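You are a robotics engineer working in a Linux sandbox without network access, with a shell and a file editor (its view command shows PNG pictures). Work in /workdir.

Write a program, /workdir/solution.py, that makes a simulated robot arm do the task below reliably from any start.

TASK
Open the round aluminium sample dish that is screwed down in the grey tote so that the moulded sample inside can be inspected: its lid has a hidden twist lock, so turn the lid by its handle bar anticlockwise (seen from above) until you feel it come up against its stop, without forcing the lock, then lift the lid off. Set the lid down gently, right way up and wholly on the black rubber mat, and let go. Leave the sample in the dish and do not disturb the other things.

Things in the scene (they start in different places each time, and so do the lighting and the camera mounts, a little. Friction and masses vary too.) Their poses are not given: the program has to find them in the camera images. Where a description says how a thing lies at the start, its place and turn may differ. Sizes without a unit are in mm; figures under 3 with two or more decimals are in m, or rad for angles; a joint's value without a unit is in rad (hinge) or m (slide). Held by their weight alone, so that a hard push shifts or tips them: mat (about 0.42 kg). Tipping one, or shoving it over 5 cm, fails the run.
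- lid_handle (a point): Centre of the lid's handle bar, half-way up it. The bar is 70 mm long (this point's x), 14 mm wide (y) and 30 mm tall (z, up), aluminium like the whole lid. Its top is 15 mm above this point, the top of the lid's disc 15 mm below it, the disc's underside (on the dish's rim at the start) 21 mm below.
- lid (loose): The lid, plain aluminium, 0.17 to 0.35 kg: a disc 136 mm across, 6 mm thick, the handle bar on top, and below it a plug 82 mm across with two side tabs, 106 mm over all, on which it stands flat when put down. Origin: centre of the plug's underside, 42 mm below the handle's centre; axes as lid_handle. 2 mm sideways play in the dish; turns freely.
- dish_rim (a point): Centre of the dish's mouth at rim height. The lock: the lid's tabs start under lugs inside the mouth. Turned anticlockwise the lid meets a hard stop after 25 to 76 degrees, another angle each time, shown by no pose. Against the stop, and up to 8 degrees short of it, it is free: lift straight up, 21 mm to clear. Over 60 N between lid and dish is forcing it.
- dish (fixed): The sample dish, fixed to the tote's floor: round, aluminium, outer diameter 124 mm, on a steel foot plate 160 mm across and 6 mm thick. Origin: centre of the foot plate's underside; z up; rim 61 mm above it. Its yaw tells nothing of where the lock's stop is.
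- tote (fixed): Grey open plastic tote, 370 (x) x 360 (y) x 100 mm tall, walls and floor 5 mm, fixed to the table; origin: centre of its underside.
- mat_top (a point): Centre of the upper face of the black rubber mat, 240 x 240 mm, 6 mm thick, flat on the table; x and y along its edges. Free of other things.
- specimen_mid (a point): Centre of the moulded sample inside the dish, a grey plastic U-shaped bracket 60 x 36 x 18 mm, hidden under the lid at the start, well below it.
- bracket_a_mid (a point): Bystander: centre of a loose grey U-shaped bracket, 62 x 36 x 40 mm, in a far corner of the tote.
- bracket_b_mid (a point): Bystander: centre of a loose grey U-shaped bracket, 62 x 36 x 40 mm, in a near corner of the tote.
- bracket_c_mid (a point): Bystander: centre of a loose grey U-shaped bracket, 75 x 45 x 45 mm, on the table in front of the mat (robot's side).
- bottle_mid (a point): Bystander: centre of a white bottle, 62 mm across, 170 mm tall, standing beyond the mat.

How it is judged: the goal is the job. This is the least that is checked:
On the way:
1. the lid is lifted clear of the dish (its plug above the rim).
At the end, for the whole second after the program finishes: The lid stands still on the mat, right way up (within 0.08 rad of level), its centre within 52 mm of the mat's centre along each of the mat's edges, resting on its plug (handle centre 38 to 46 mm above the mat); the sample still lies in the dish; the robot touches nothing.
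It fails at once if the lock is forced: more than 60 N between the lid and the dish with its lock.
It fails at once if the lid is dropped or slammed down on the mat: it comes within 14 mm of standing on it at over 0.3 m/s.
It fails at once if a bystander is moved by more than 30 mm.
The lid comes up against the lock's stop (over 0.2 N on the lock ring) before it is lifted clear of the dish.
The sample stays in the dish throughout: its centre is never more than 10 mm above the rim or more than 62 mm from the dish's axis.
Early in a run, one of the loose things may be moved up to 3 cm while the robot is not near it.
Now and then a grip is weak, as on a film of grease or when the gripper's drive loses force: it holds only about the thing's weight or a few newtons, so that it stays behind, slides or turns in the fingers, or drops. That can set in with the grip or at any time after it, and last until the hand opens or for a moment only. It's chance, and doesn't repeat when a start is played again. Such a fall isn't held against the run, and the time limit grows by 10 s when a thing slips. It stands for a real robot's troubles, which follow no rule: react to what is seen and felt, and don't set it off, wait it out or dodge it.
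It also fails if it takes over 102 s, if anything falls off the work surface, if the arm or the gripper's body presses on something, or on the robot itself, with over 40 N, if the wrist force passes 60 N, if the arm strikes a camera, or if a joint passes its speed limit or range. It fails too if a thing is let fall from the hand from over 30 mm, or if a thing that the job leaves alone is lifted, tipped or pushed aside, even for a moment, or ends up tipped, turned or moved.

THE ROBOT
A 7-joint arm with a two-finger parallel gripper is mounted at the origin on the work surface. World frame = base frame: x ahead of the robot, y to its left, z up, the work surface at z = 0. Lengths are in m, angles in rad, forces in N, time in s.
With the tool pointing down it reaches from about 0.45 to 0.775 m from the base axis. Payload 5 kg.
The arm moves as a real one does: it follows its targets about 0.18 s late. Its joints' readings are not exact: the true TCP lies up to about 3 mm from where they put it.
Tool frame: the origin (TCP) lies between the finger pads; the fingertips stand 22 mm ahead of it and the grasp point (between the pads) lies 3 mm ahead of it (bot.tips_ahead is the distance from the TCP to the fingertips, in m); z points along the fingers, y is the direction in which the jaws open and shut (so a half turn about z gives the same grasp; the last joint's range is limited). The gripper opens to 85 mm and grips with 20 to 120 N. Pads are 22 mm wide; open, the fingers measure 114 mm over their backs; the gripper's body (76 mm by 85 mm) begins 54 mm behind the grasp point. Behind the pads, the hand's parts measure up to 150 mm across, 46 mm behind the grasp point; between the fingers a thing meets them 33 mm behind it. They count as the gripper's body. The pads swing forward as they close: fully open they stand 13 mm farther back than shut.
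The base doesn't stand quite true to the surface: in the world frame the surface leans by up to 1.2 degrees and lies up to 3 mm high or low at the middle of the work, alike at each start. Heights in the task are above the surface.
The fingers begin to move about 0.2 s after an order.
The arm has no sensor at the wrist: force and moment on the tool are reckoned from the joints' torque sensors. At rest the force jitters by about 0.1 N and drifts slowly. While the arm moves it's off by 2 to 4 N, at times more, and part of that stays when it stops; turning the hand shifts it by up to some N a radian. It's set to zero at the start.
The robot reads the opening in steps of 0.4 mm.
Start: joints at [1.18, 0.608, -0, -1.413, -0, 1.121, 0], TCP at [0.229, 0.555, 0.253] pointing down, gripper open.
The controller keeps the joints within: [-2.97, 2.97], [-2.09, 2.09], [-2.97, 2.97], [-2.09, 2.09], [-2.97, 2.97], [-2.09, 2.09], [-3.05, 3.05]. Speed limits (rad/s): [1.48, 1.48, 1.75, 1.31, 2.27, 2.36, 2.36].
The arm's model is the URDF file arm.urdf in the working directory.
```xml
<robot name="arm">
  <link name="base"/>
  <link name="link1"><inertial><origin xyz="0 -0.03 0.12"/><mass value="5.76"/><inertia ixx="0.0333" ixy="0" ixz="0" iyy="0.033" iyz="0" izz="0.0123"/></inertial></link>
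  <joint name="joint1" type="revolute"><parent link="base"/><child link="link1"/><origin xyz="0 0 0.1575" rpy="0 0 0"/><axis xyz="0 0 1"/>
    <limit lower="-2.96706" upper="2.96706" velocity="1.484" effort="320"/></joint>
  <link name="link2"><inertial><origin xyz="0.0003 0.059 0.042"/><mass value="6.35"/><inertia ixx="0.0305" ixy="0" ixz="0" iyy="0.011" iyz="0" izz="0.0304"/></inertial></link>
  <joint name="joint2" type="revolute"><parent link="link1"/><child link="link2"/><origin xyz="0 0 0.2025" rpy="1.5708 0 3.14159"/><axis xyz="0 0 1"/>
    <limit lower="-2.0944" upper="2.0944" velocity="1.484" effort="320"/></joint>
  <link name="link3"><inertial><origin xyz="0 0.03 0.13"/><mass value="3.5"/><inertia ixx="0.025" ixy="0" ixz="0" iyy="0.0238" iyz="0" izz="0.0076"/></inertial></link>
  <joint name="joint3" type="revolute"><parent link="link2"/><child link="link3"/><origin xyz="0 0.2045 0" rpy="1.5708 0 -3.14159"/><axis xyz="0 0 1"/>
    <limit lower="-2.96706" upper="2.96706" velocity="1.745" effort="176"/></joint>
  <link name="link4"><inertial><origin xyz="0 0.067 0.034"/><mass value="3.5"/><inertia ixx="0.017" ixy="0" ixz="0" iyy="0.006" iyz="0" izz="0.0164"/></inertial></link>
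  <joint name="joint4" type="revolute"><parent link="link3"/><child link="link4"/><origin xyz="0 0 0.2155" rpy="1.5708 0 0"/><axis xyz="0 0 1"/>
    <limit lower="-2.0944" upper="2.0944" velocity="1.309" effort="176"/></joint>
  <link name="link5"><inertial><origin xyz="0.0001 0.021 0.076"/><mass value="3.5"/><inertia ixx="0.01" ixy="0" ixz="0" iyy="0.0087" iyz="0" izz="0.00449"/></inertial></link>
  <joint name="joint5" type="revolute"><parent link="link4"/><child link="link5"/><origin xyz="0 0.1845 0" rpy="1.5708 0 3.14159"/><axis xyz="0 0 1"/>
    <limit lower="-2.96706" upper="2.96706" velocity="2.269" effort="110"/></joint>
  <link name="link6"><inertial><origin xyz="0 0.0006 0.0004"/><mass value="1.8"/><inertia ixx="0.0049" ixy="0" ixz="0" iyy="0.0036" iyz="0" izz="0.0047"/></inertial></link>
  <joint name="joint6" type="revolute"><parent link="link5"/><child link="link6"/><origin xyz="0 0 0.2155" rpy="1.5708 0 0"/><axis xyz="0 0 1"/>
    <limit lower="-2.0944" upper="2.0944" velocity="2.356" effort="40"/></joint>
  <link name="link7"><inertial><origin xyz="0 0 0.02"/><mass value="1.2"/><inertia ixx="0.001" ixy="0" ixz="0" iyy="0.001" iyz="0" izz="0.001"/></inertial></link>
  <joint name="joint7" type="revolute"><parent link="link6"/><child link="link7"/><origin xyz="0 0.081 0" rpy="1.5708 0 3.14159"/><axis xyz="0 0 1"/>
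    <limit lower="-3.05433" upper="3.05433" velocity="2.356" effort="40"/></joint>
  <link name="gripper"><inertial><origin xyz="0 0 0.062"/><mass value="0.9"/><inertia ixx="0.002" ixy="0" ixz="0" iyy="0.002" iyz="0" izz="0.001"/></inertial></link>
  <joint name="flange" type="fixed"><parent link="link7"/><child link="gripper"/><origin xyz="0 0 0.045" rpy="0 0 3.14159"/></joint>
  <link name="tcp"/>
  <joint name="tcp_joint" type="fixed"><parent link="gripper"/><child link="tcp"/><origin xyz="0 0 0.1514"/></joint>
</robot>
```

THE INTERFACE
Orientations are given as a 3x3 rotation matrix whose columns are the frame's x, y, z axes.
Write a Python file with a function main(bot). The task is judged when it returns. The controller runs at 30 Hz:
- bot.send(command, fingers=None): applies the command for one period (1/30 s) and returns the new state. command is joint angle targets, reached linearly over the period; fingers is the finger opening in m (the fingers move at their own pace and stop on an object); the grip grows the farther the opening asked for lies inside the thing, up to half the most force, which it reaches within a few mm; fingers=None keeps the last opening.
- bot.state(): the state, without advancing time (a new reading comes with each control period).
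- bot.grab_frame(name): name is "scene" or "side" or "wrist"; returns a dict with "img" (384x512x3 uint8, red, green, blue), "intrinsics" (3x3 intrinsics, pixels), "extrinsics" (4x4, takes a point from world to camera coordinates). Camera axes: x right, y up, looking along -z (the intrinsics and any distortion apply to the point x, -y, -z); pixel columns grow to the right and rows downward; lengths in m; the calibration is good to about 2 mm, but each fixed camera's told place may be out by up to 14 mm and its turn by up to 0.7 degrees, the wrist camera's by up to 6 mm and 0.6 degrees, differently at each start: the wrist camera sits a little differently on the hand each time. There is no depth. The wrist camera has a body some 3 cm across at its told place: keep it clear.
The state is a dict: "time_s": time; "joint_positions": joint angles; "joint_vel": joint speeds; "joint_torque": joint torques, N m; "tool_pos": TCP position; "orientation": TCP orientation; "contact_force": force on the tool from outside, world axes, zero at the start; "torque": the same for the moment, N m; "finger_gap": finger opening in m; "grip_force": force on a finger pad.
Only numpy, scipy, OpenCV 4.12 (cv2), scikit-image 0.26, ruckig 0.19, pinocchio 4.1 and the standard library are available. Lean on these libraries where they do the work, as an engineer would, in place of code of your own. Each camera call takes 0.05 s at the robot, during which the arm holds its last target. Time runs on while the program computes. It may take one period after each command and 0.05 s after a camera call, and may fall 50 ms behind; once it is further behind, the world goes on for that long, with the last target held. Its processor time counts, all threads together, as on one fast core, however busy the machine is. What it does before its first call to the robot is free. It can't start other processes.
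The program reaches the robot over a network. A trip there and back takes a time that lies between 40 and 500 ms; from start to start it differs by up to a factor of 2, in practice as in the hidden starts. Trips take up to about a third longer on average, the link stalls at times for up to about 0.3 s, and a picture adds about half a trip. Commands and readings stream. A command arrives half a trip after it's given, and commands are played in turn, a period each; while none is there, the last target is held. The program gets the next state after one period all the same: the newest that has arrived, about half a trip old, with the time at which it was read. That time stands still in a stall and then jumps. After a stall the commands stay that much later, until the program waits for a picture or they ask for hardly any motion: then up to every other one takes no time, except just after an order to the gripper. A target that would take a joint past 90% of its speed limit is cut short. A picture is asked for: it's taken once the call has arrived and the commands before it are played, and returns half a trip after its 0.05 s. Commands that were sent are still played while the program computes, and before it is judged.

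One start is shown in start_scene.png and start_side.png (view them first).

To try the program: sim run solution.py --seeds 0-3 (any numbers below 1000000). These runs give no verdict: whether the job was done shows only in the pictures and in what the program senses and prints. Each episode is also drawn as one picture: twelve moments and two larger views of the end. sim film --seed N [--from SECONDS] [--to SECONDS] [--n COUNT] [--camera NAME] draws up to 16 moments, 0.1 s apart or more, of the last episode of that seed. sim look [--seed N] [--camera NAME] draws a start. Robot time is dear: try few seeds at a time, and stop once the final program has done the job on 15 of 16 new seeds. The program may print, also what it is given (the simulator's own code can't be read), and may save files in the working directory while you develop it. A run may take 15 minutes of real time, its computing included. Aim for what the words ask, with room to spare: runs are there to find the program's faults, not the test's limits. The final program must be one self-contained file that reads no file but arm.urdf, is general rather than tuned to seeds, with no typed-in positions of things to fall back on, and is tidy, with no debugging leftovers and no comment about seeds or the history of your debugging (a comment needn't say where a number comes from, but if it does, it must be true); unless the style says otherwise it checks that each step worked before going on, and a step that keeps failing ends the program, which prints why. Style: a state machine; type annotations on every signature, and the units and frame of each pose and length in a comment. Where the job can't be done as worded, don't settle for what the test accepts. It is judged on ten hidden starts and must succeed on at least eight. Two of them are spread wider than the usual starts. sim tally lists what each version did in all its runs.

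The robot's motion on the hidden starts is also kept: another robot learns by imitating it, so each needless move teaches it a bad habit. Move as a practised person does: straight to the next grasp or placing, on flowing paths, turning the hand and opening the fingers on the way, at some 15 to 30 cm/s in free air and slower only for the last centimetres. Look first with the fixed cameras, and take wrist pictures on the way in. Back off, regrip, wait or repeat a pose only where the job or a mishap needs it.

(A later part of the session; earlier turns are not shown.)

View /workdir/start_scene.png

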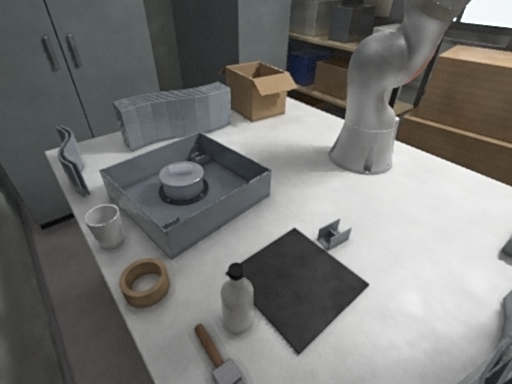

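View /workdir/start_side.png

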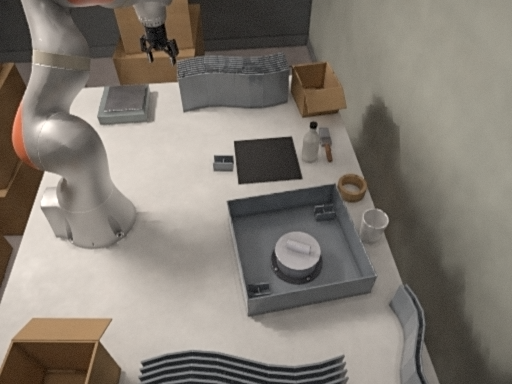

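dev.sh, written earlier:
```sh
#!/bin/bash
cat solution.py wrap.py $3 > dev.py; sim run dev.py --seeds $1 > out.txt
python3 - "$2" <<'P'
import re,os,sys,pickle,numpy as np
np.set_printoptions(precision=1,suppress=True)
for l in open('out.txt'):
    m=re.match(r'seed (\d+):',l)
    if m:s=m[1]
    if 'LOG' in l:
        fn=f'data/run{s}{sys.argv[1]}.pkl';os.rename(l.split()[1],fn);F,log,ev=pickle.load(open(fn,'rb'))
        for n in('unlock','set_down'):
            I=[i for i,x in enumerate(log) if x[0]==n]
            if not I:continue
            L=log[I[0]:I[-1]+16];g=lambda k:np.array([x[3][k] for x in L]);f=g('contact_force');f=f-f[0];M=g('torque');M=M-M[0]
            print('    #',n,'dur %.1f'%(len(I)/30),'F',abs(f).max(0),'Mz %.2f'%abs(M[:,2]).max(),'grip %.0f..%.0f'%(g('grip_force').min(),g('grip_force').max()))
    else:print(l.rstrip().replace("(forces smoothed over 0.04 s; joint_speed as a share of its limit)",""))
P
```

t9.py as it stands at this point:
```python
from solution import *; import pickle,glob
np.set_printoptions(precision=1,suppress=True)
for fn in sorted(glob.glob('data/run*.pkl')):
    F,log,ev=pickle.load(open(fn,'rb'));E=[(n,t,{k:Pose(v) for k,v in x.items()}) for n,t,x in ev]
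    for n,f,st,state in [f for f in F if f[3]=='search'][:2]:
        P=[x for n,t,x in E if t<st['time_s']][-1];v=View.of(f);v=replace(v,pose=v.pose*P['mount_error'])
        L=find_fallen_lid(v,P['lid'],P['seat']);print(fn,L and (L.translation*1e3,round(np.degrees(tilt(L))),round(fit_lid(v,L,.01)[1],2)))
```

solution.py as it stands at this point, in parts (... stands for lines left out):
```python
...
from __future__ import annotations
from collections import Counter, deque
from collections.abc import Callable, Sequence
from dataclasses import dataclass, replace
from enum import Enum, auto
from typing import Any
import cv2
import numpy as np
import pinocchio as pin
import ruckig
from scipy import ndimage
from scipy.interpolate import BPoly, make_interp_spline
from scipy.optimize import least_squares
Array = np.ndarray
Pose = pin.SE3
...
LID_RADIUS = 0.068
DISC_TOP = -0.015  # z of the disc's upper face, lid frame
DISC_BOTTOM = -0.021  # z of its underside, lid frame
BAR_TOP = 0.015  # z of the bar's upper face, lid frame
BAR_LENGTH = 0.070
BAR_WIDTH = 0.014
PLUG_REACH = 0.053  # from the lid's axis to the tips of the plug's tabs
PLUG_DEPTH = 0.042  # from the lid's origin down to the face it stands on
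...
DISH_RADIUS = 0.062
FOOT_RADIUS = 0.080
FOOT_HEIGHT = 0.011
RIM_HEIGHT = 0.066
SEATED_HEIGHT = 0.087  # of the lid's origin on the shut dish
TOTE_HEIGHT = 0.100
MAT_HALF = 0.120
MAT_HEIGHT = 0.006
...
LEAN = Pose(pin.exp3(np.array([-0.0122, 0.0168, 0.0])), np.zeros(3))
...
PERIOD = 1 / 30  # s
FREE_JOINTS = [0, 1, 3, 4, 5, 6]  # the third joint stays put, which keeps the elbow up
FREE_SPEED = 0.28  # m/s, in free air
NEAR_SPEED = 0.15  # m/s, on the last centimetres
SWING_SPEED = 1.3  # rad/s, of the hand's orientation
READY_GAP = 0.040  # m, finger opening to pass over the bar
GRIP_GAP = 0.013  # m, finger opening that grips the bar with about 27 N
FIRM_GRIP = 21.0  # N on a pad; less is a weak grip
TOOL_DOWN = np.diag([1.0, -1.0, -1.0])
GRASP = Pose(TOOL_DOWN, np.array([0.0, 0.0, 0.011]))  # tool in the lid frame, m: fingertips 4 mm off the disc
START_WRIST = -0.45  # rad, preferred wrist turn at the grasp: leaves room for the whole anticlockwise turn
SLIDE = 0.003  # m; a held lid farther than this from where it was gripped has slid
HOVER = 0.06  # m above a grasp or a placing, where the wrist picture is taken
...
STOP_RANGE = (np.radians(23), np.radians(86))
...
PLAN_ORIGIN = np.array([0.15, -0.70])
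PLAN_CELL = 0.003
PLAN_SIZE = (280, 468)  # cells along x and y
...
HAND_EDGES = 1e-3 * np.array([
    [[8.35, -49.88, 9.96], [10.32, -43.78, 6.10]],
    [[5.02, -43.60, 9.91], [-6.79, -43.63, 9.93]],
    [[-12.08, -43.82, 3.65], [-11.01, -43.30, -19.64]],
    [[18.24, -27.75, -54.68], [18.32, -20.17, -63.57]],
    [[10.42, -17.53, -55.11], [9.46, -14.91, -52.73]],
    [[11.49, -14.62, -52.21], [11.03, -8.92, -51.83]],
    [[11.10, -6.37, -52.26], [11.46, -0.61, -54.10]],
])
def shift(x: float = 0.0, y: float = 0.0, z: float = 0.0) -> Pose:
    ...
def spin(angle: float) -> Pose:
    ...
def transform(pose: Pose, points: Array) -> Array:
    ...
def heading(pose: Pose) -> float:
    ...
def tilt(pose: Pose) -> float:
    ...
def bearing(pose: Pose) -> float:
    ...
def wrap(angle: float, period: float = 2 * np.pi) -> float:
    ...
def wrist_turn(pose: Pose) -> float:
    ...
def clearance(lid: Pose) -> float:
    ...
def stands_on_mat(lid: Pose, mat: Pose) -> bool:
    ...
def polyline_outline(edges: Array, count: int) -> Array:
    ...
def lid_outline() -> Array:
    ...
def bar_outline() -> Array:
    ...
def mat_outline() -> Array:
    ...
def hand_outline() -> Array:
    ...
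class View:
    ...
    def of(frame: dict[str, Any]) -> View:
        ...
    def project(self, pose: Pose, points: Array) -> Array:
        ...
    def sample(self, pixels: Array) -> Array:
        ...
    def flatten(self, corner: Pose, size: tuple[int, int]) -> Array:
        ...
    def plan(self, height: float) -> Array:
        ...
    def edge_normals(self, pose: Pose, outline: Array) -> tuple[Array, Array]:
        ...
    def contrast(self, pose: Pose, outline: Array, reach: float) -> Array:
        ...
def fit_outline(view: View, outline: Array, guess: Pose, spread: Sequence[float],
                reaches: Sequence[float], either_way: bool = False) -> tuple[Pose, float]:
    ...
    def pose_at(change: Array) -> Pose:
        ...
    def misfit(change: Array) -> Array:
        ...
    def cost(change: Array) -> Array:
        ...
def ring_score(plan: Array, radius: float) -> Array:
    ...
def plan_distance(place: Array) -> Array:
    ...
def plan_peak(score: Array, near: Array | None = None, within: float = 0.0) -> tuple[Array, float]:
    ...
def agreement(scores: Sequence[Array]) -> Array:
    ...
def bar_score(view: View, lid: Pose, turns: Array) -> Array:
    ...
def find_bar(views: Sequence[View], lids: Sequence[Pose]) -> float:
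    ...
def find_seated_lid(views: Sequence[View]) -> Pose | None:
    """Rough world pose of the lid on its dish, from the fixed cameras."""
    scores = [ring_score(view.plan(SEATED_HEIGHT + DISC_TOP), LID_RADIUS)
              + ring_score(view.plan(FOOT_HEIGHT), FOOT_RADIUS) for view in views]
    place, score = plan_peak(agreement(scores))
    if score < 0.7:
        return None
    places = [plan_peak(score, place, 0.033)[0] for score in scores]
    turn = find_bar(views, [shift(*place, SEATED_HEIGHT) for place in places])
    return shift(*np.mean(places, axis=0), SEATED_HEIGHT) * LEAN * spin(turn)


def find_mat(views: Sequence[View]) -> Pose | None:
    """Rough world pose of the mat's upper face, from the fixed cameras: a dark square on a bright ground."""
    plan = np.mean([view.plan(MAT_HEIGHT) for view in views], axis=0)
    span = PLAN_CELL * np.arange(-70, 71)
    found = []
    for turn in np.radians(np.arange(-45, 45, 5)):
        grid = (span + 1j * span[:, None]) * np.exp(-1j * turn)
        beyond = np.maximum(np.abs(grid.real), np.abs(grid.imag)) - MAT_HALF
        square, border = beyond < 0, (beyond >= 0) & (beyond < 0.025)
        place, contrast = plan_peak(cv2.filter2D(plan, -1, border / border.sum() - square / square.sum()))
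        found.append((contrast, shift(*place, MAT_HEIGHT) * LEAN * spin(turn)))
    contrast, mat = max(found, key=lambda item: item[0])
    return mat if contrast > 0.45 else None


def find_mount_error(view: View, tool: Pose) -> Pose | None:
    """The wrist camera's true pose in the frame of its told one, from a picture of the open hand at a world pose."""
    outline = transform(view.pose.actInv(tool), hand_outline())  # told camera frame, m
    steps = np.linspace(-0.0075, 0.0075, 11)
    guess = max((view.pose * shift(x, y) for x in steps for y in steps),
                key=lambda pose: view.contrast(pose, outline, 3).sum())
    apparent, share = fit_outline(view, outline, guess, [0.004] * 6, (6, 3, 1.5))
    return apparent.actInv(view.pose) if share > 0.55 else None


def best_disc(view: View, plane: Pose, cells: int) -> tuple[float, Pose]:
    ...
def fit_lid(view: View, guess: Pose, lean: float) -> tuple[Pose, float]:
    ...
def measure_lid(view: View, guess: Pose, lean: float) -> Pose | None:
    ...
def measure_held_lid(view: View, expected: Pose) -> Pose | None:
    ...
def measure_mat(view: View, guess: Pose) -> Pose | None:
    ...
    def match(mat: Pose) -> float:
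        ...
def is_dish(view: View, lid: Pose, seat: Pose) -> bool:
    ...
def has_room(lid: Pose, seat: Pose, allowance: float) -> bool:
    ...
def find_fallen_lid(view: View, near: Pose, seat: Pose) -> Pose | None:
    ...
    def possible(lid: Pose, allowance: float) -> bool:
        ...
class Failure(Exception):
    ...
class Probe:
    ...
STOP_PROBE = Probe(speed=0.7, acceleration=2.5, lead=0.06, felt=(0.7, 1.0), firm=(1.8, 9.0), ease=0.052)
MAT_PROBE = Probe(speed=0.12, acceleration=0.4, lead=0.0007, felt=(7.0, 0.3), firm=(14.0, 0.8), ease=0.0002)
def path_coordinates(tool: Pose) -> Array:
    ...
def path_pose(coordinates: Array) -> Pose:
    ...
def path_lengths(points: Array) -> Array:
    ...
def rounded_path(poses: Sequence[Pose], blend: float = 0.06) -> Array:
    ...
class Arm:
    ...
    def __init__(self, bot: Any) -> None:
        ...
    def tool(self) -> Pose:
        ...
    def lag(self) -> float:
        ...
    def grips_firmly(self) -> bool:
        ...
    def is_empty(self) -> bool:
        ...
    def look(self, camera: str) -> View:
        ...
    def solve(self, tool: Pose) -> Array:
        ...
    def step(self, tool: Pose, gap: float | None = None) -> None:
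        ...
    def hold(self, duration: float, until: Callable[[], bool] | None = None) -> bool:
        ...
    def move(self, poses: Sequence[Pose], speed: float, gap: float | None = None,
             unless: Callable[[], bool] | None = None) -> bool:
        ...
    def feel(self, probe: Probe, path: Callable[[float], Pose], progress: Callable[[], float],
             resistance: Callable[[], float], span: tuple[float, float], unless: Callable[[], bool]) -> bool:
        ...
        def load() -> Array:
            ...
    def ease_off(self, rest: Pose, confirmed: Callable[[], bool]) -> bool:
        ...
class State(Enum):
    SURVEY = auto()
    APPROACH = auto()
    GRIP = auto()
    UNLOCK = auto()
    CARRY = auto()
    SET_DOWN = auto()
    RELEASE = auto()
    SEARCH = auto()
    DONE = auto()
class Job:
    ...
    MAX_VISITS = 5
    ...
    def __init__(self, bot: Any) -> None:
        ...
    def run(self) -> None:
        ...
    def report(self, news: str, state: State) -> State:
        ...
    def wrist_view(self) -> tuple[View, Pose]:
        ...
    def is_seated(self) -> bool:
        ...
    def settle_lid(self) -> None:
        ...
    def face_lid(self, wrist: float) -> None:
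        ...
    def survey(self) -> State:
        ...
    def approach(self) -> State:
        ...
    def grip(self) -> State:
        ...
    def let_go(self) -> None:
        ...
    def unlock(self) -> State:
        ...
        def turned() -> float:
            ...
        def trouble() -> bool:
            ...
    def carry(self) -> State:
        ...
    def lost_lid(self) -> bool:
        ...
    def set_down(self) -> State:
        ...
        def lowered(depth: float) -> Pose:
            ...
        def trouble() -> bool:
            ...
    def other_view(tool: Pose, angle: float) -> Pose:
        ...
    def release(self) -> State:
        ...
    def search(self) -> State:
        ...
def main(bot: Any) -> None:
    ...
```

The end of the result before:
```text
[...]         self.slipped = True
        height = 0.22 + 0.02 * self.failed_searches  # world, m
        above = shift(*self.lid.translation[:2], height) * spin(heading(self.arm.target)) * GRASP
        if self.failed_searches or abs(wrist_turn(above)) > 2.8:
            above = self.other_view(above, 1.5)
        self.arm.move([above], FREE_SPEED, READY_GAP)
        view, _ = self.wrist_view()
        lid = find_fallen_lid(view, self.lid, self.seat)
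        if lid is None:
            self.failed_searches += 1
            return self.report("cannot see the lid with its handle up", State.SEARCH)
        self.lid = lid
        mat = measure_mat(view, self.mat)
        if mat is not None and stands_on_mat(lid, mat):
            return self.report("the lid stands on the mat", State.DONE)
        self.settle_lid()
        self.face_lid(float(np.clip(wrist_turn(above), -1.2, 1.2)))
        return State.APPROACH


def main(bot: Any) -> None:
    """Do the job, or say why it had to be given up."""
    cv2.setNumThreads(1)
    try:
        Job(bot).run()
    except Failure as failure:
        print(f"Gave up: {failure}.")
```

```bash
cd /workdir; python3 - <<'E'
import pickle,glob
s=open('solution.py').read().replace("    if score < 0.7:","    S['lid'].append(score)\n    if score < 0.7:").replace("    return mat if contrast","    S['mat'].append(contrast)\n    return mat if contrast").replace("    return apparent.act","    S['hand'].append(share)\n    return apparent.act")
open('tmpmod.py','w').write(s+"\nS={'lid':[],'mat':[],'hand':[]}\n")
from tmpmod import *
for fn in glob.glob('data/run*.pkl'):
    F=pickle.load(open(fn,'rb'))[0];v=[View.of(f[1]) for f in F[:3]];find_seated_lid(v[:2]);find_mat(v[:2]);find_mount_error(v[2],Pose(F[2][2]['orientation'],F[2][2]['tool_pos']))
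for k in S:print(k,np.sort(S[k])[:5].round(2))
E
sim run solution.py --seeds 100-115 | sed 's/(forces smoothed.*limit)//' | grep -v printed:
```

```text
lid [0.92 1.1  1.12 1.12 1.17]
mat [0.62 0.68 0.68 0.73 0.74]
hand [0.89 0.89 0.92 0.95 0.96]
seed 100: ran (22.99 s, 0.36 s of it while the program computed)
  peaks : {'wrist_N': 17.84, 'joint_speed': 0.34}
     14.5 s: felt the stop after 57 degrees
     19.8 s: the mat bears the lid
     21.5 s: the lid stands on the mat
seed 101: ran (18.87 s, 0.36 s of it while the program computed)
  peaks : {'wrist_N': 12.32, 'joint_speed': 0.32}
      8.9 s: felt the stop after 30 degrees
     15.8 s: the mat bears the lid
     17.4 s: the lid stands on the mat
seed 102: ran (24.22 s, 0.38 s of it while the program computed)
  peaks : {'wrist_N': 19.32, 'joint_speed': 0.36}
     15.0 s: felt the stop after 55 degrees
     21.0 s: the mat bears the lid
     22.7 s: the lid stands on the mat
seed 103: ran (27.24 s, 0.36 s of it while the program computed)
  peaks : {'wrist_N': 23.5, 'joint_speed': 0.34}
     17.7 s: felt the stop after 76 degrees
     24.0 s: the mat bears the lid
     25.7 s: the lid stands on the mat
seed 104: ran (28.78 s, 0.36 s of it while the program computed)
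  peaks : {'wrist_N': 15.82, 'joint_speed': 0.31}
     18.7 s: felt the stop after 68 degrees
     25.4 s: the mat bears the lid
     27.2 s: the lid stands on the mat
seed 105: ran (28.91 s, 0.42 s of it while the program computed)
  peaks : {'wrist_N': 16.14, 'joint_speed': 0.36}
     14.9 s: the grip weakened or the lid jammed while turning
     19.3 s: felt the stop after 41 degrees
     25.5 s: the mat bears the lid
     27.3 s: the lid stands on the mat
seed 106: ran (21.29 s, 0.38 s of it while the program computed)
  peaks : {'wrist_N': 16.5, 'joint_speed': 0.35}
     11.0 s: felt the stop after 35 degrees
     17.8 s: the mat bears the lid
     19.8 s: the lid stands on the mat
seed 107: ran (19.64 s, 0.37 s of it while the program computed)
  peaks : {'wrist_N': 18.41, 'joint_speed': 0.34}
     10.8 s: felt the stop after 34 degrees
     16.5 s: the mat bears the lid
     18.1 s: the lid stands on the mat
seed 108: ran (19.66 s, 0.4 s of it while the program computed)
  peaks : {'wrist_N': 11.87, 'joint_speed': 0.47}
     10.3 s: felt the stop after 35 degrees
     16.5 s: the mat bears the lid
     18.2 s: the lid stands on the mat
seed 109: ran (19.22 s, 0.38 s of it while the program computed)
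  peaks : {'wrist_N': 16.98, 'joint_speed': 0.31}
      9.9 s: felt the stop after 38 degrees
     16.1 s: the mat bears the lid
     17.7 s: the lid stands on the mat
seed 110: ran (23.13 s, 0.38 s of it while the program computed)
  peaks : {'wrist_N': 16.09, 'joint_speed': 0.52}
     13.8 s: felt the stop after 58 degrees
     19.9 s: the mat bears the lid
     21.6 s: the lid stands on the mat
seed 111: ran (24.74 s, 0.37 s of it while the program computed)
  peaks : {'wrist_N': 13.78, 'joint_speed': 0.35}
     14.8 s: felt the stop after 48 degrees
     21.4 s: the mat bears the lid
     23.2 s: the lid stands on the mat
seed 112: ran (37.69 s, 1.66 s of it while the program computed)
  peaks : {'wrist_N': 18.35, 'joint_speed': 0.32}
     17.3 s: felt the stop after 66 degrees
     19.0 s: the lid slipped out of the fingers
     26.9 s: felt the stop after 66 degrees
     34.5 s: the mat bears the lid
     36.2 s: the lid stands on the mat
seed 113: ran (20.01 s, 0.38 s of it while the program computed)
  peaks : {'wrist_N': 17.37, 'joint_speed': 0.31}
     11.3 s: felt the stop after 35 degrees
     16.9 s: the mat bears the lid
     18.5 s: the lid stands on the mat
seed 114: ran (18.36 s, 0.37 s of it while the program computed)
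  peaks : {'wrist_N': 16.15, 'joint_speed': 0.34}
      9.4 s: felt the stop after 37 degrees
     15.3 s: the mat bears the lid
     16.9 s: the lid stands on the mat
seed 115: ran (17.49 s, 0.38 s of it while the program computed)
  peaks : {'wrist_N': 16.15, 'joint_speed': 0.31}
      8.9 s: felt the stop after 33 degrees
     14.5 s: the mat bears the lid
     16.0 s: the lid stands on the mat
seed 100 drawn, picture: /workdir/pics/film_64_100.png
seed 101 drawn, picture: /workdir/pics/film_64_101.png
seed 102 drawn, picture: /workdir/pics/film_64_102.png
seed 103 drawn, picture: /workdir/pics/film_64_103.png
seed 104 drawn, picture: /workdir/pics/film_64_104.png
seed 105 drawn, picture: /workdir/pics/film_64_105.png
seed 106 drawn, picture: /workdir/pics/film_64_106.png
seed 107 drawn, picture: /workdir/pics/film_64_107.png
seed 108 drawn, picture: /workdir/pics/film_64_108.png
seed 109 drawn, picture: /workdir/pics/film_64_109.png
seed 110 drawn, picture: /workdir/pics/film_64_110.png
seed 111 drawn, picture: /workdir/pics/film_64_111.png
seed 112 drawn, picture: /workdir/pics/film_64_112.png
seed 113 drawn, picture: /workdir/pics/film_64_113.png
seed 114 drawn, picture: /workdir/pics/film_64_114.png
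seed 115 drawn, picture: /workdir/pics/film_64_115.png
16 run
```

```bash
cd /workdir; python3 -c "
import cv2,numpy as np
I=[cv2.resize(cv2.imread(f'pics/film_64_{s}.png')[675:],None,fx=.55,fy=.55,interpolation=cv2.INTER_AREA) for s in range(100,116)];I+=[I[0]*0]*2
cv2.imwrite('pics/a.png',np.vstack([np.hstack(I[i:i+3]) for i in range(0,18,3)]))"; sim tally
```

View /workdir/pics/a.png

```text
versions 1-7: 27 runs
version 8, dev.py: 10 runs, on seeds 4-13; peak wrist force 47 N, highest fall 0 mm, largest shift of a thing to be left alone 0 mm
version 9, dev.py: 2 runs, on seeds 5-6; peak wrist force 20 N, highest fall 0 mm, largest shift of a thing to be left alone 0 mm
version 10, dev.py: 1 runs, on seeds 10; peak wrist force 18 N, highest fall 7 mm, largest shift of a thing to be left alone 0 mm
version 11, dev.py: 1 runs, on seeds 12; peak wrist force 10 N, highest fall 26 mm, largest shift of a thing to be left alone 0 mm
version 12, dev.py: 1 runs, on seeds 13; peak wrist force 17 N, highest fall 39 mm, largest shift of a thing to be left alone 0 mm
version 13, dev.py: 1 runs, on seeds 14; peak wrist force 2 N, highest fall 0 mm, largest shift of a thing to be left alone 0 mm
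version 14, dev.py: 1 runs, on seeds 15; peak wrist force 20 N, highest fall 102 mm, largest shift of a thing to be left alone 1 mm
version 15, dev.py: 1 runs, on seeds 16; peak wrist force 6 N, highest fall 76 mm, largest shift of a thing to be left alone 0 mm
version 16, dev.py: 1 runs, on seeds 17; peak wrist force 6 N, highest fall 104 mm, largest shift of a thing to be left alone 0 mm
version 17, dev.py: 1 runs, on seeds 14; peak wrist force 8 N, highest fall 22 mm, largest shift of a thing to be left alone 0 mm
version 18, dev.py: 1 runs, on seeds 18; peak wrist force 61 N, highest fall 19 mm, largest shift of a thing to be left alone 0 mm
version 19, solution.py as it stands: 16 runs, on seeds 100-115; peak wrist force 24 N, highest fall 0 mm, largest shift of a thing to be left alone 0 mm
```

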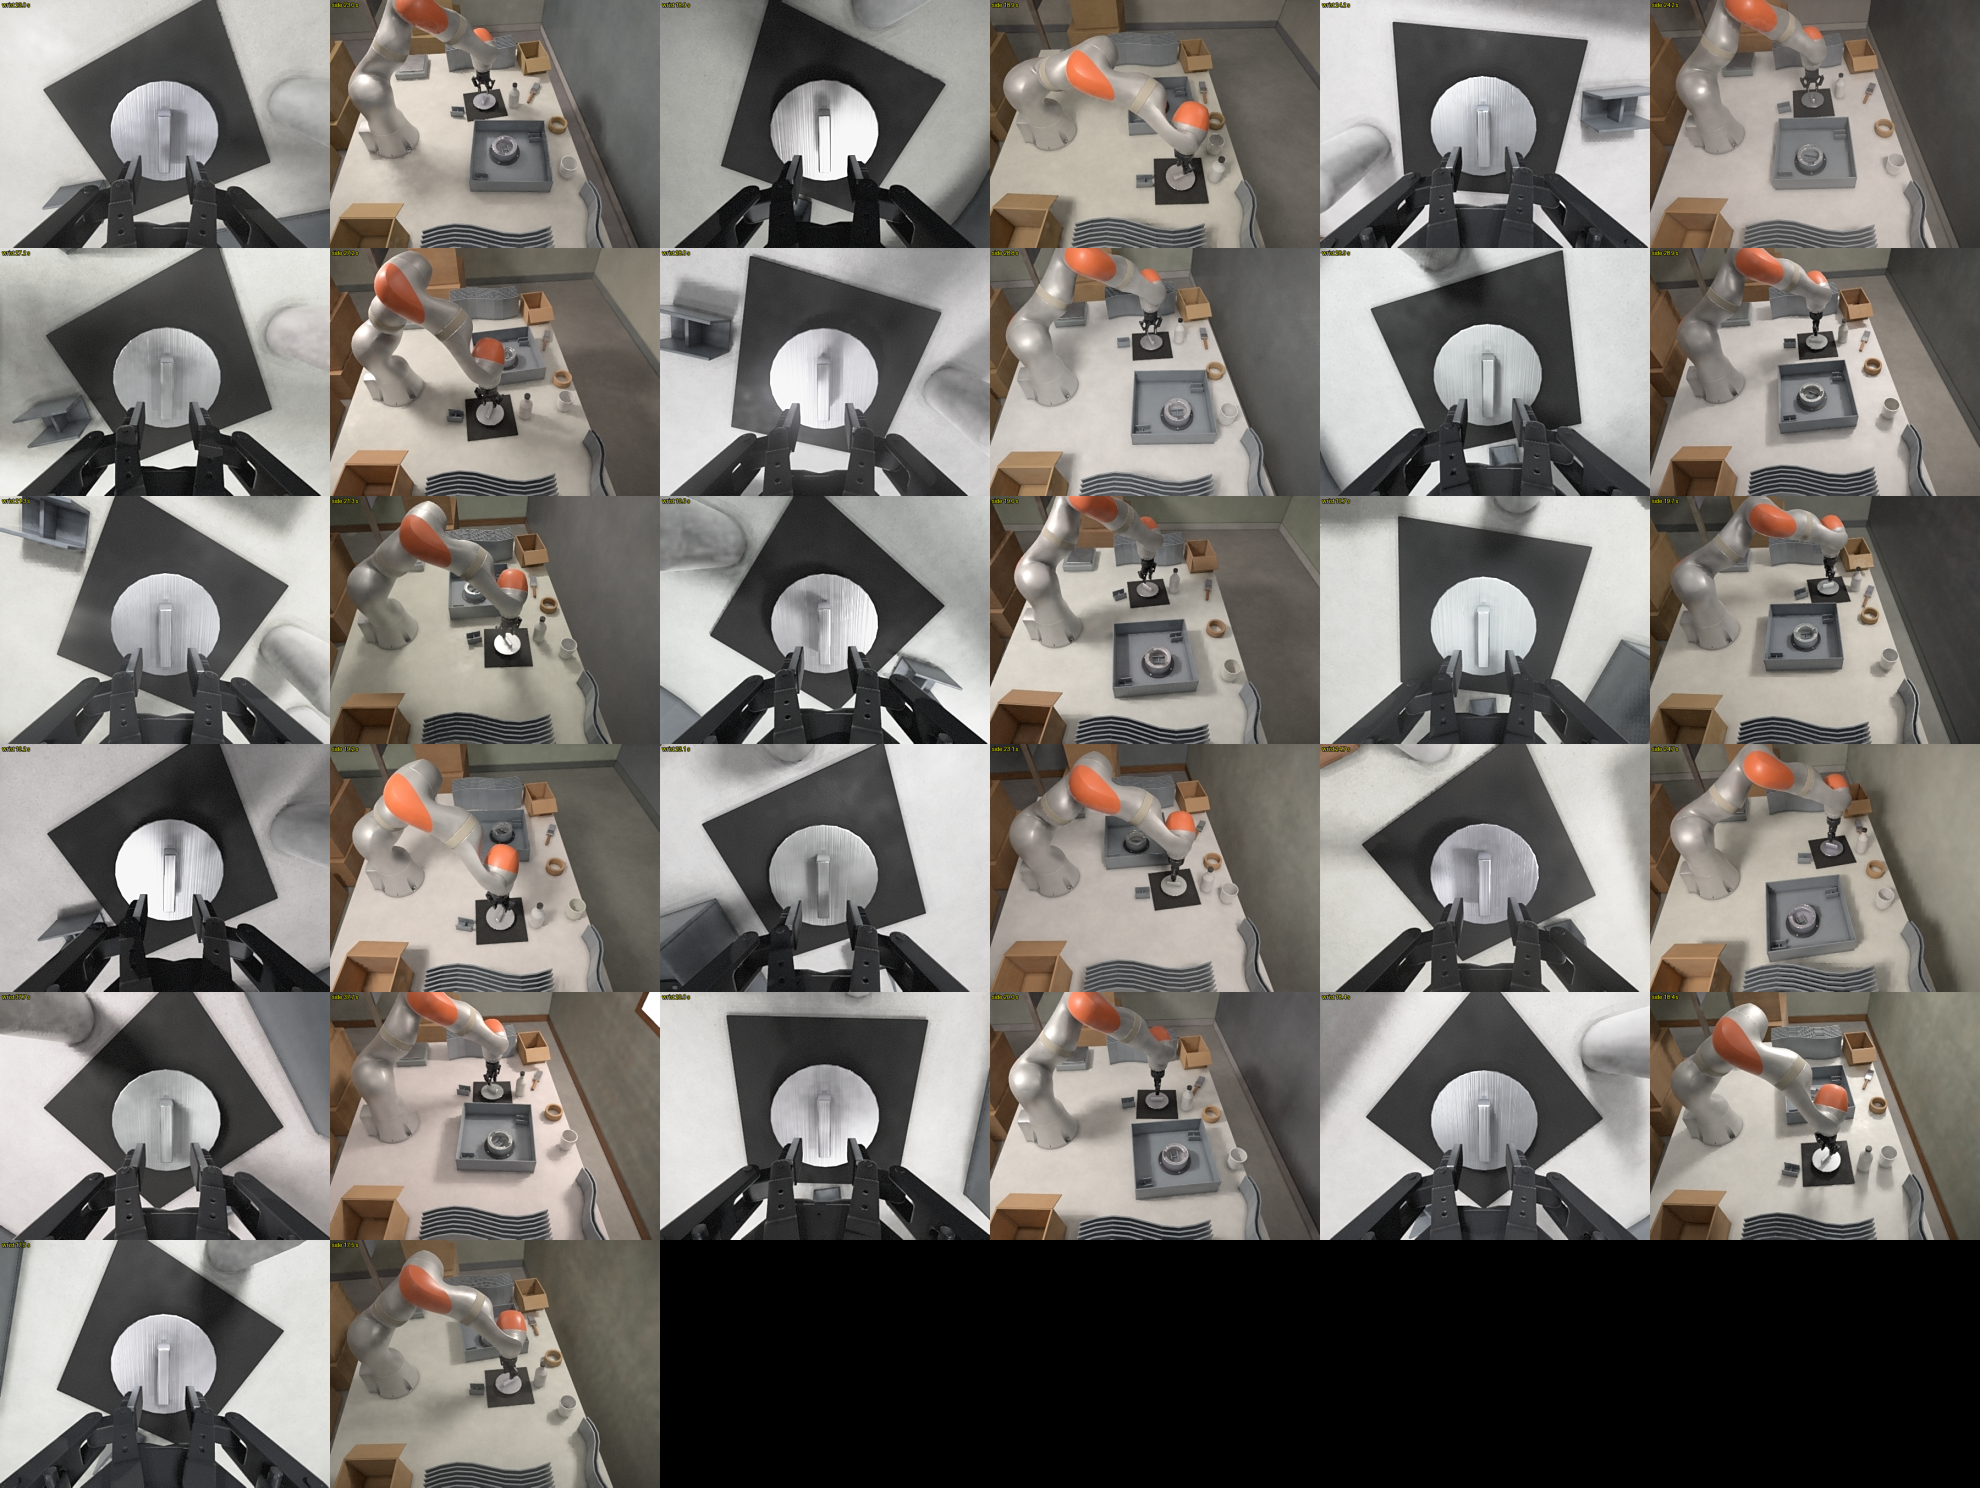

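```bash
cd /workdir; mkdir -p scratch; mv cap.py mont.py vis.py arm.py calm.py cal.py plot.py p1.py exm.py ex.py wrap.py dev.py dev.sh inj.py inj2.py i.py tmpmod.py t[1-9].py out.txt data scratch/; ls; sim tally | tail -1
```

```text
arm.urdf
pics
scratch
solution.py
start_scene.png
start_side.png
version 19, solution.py as it stands: 16 runs, on seeds 100-115; peak wrist force 24 N, highest fall 0 mm, largest shift of a thing to be left alone 0 mm
```

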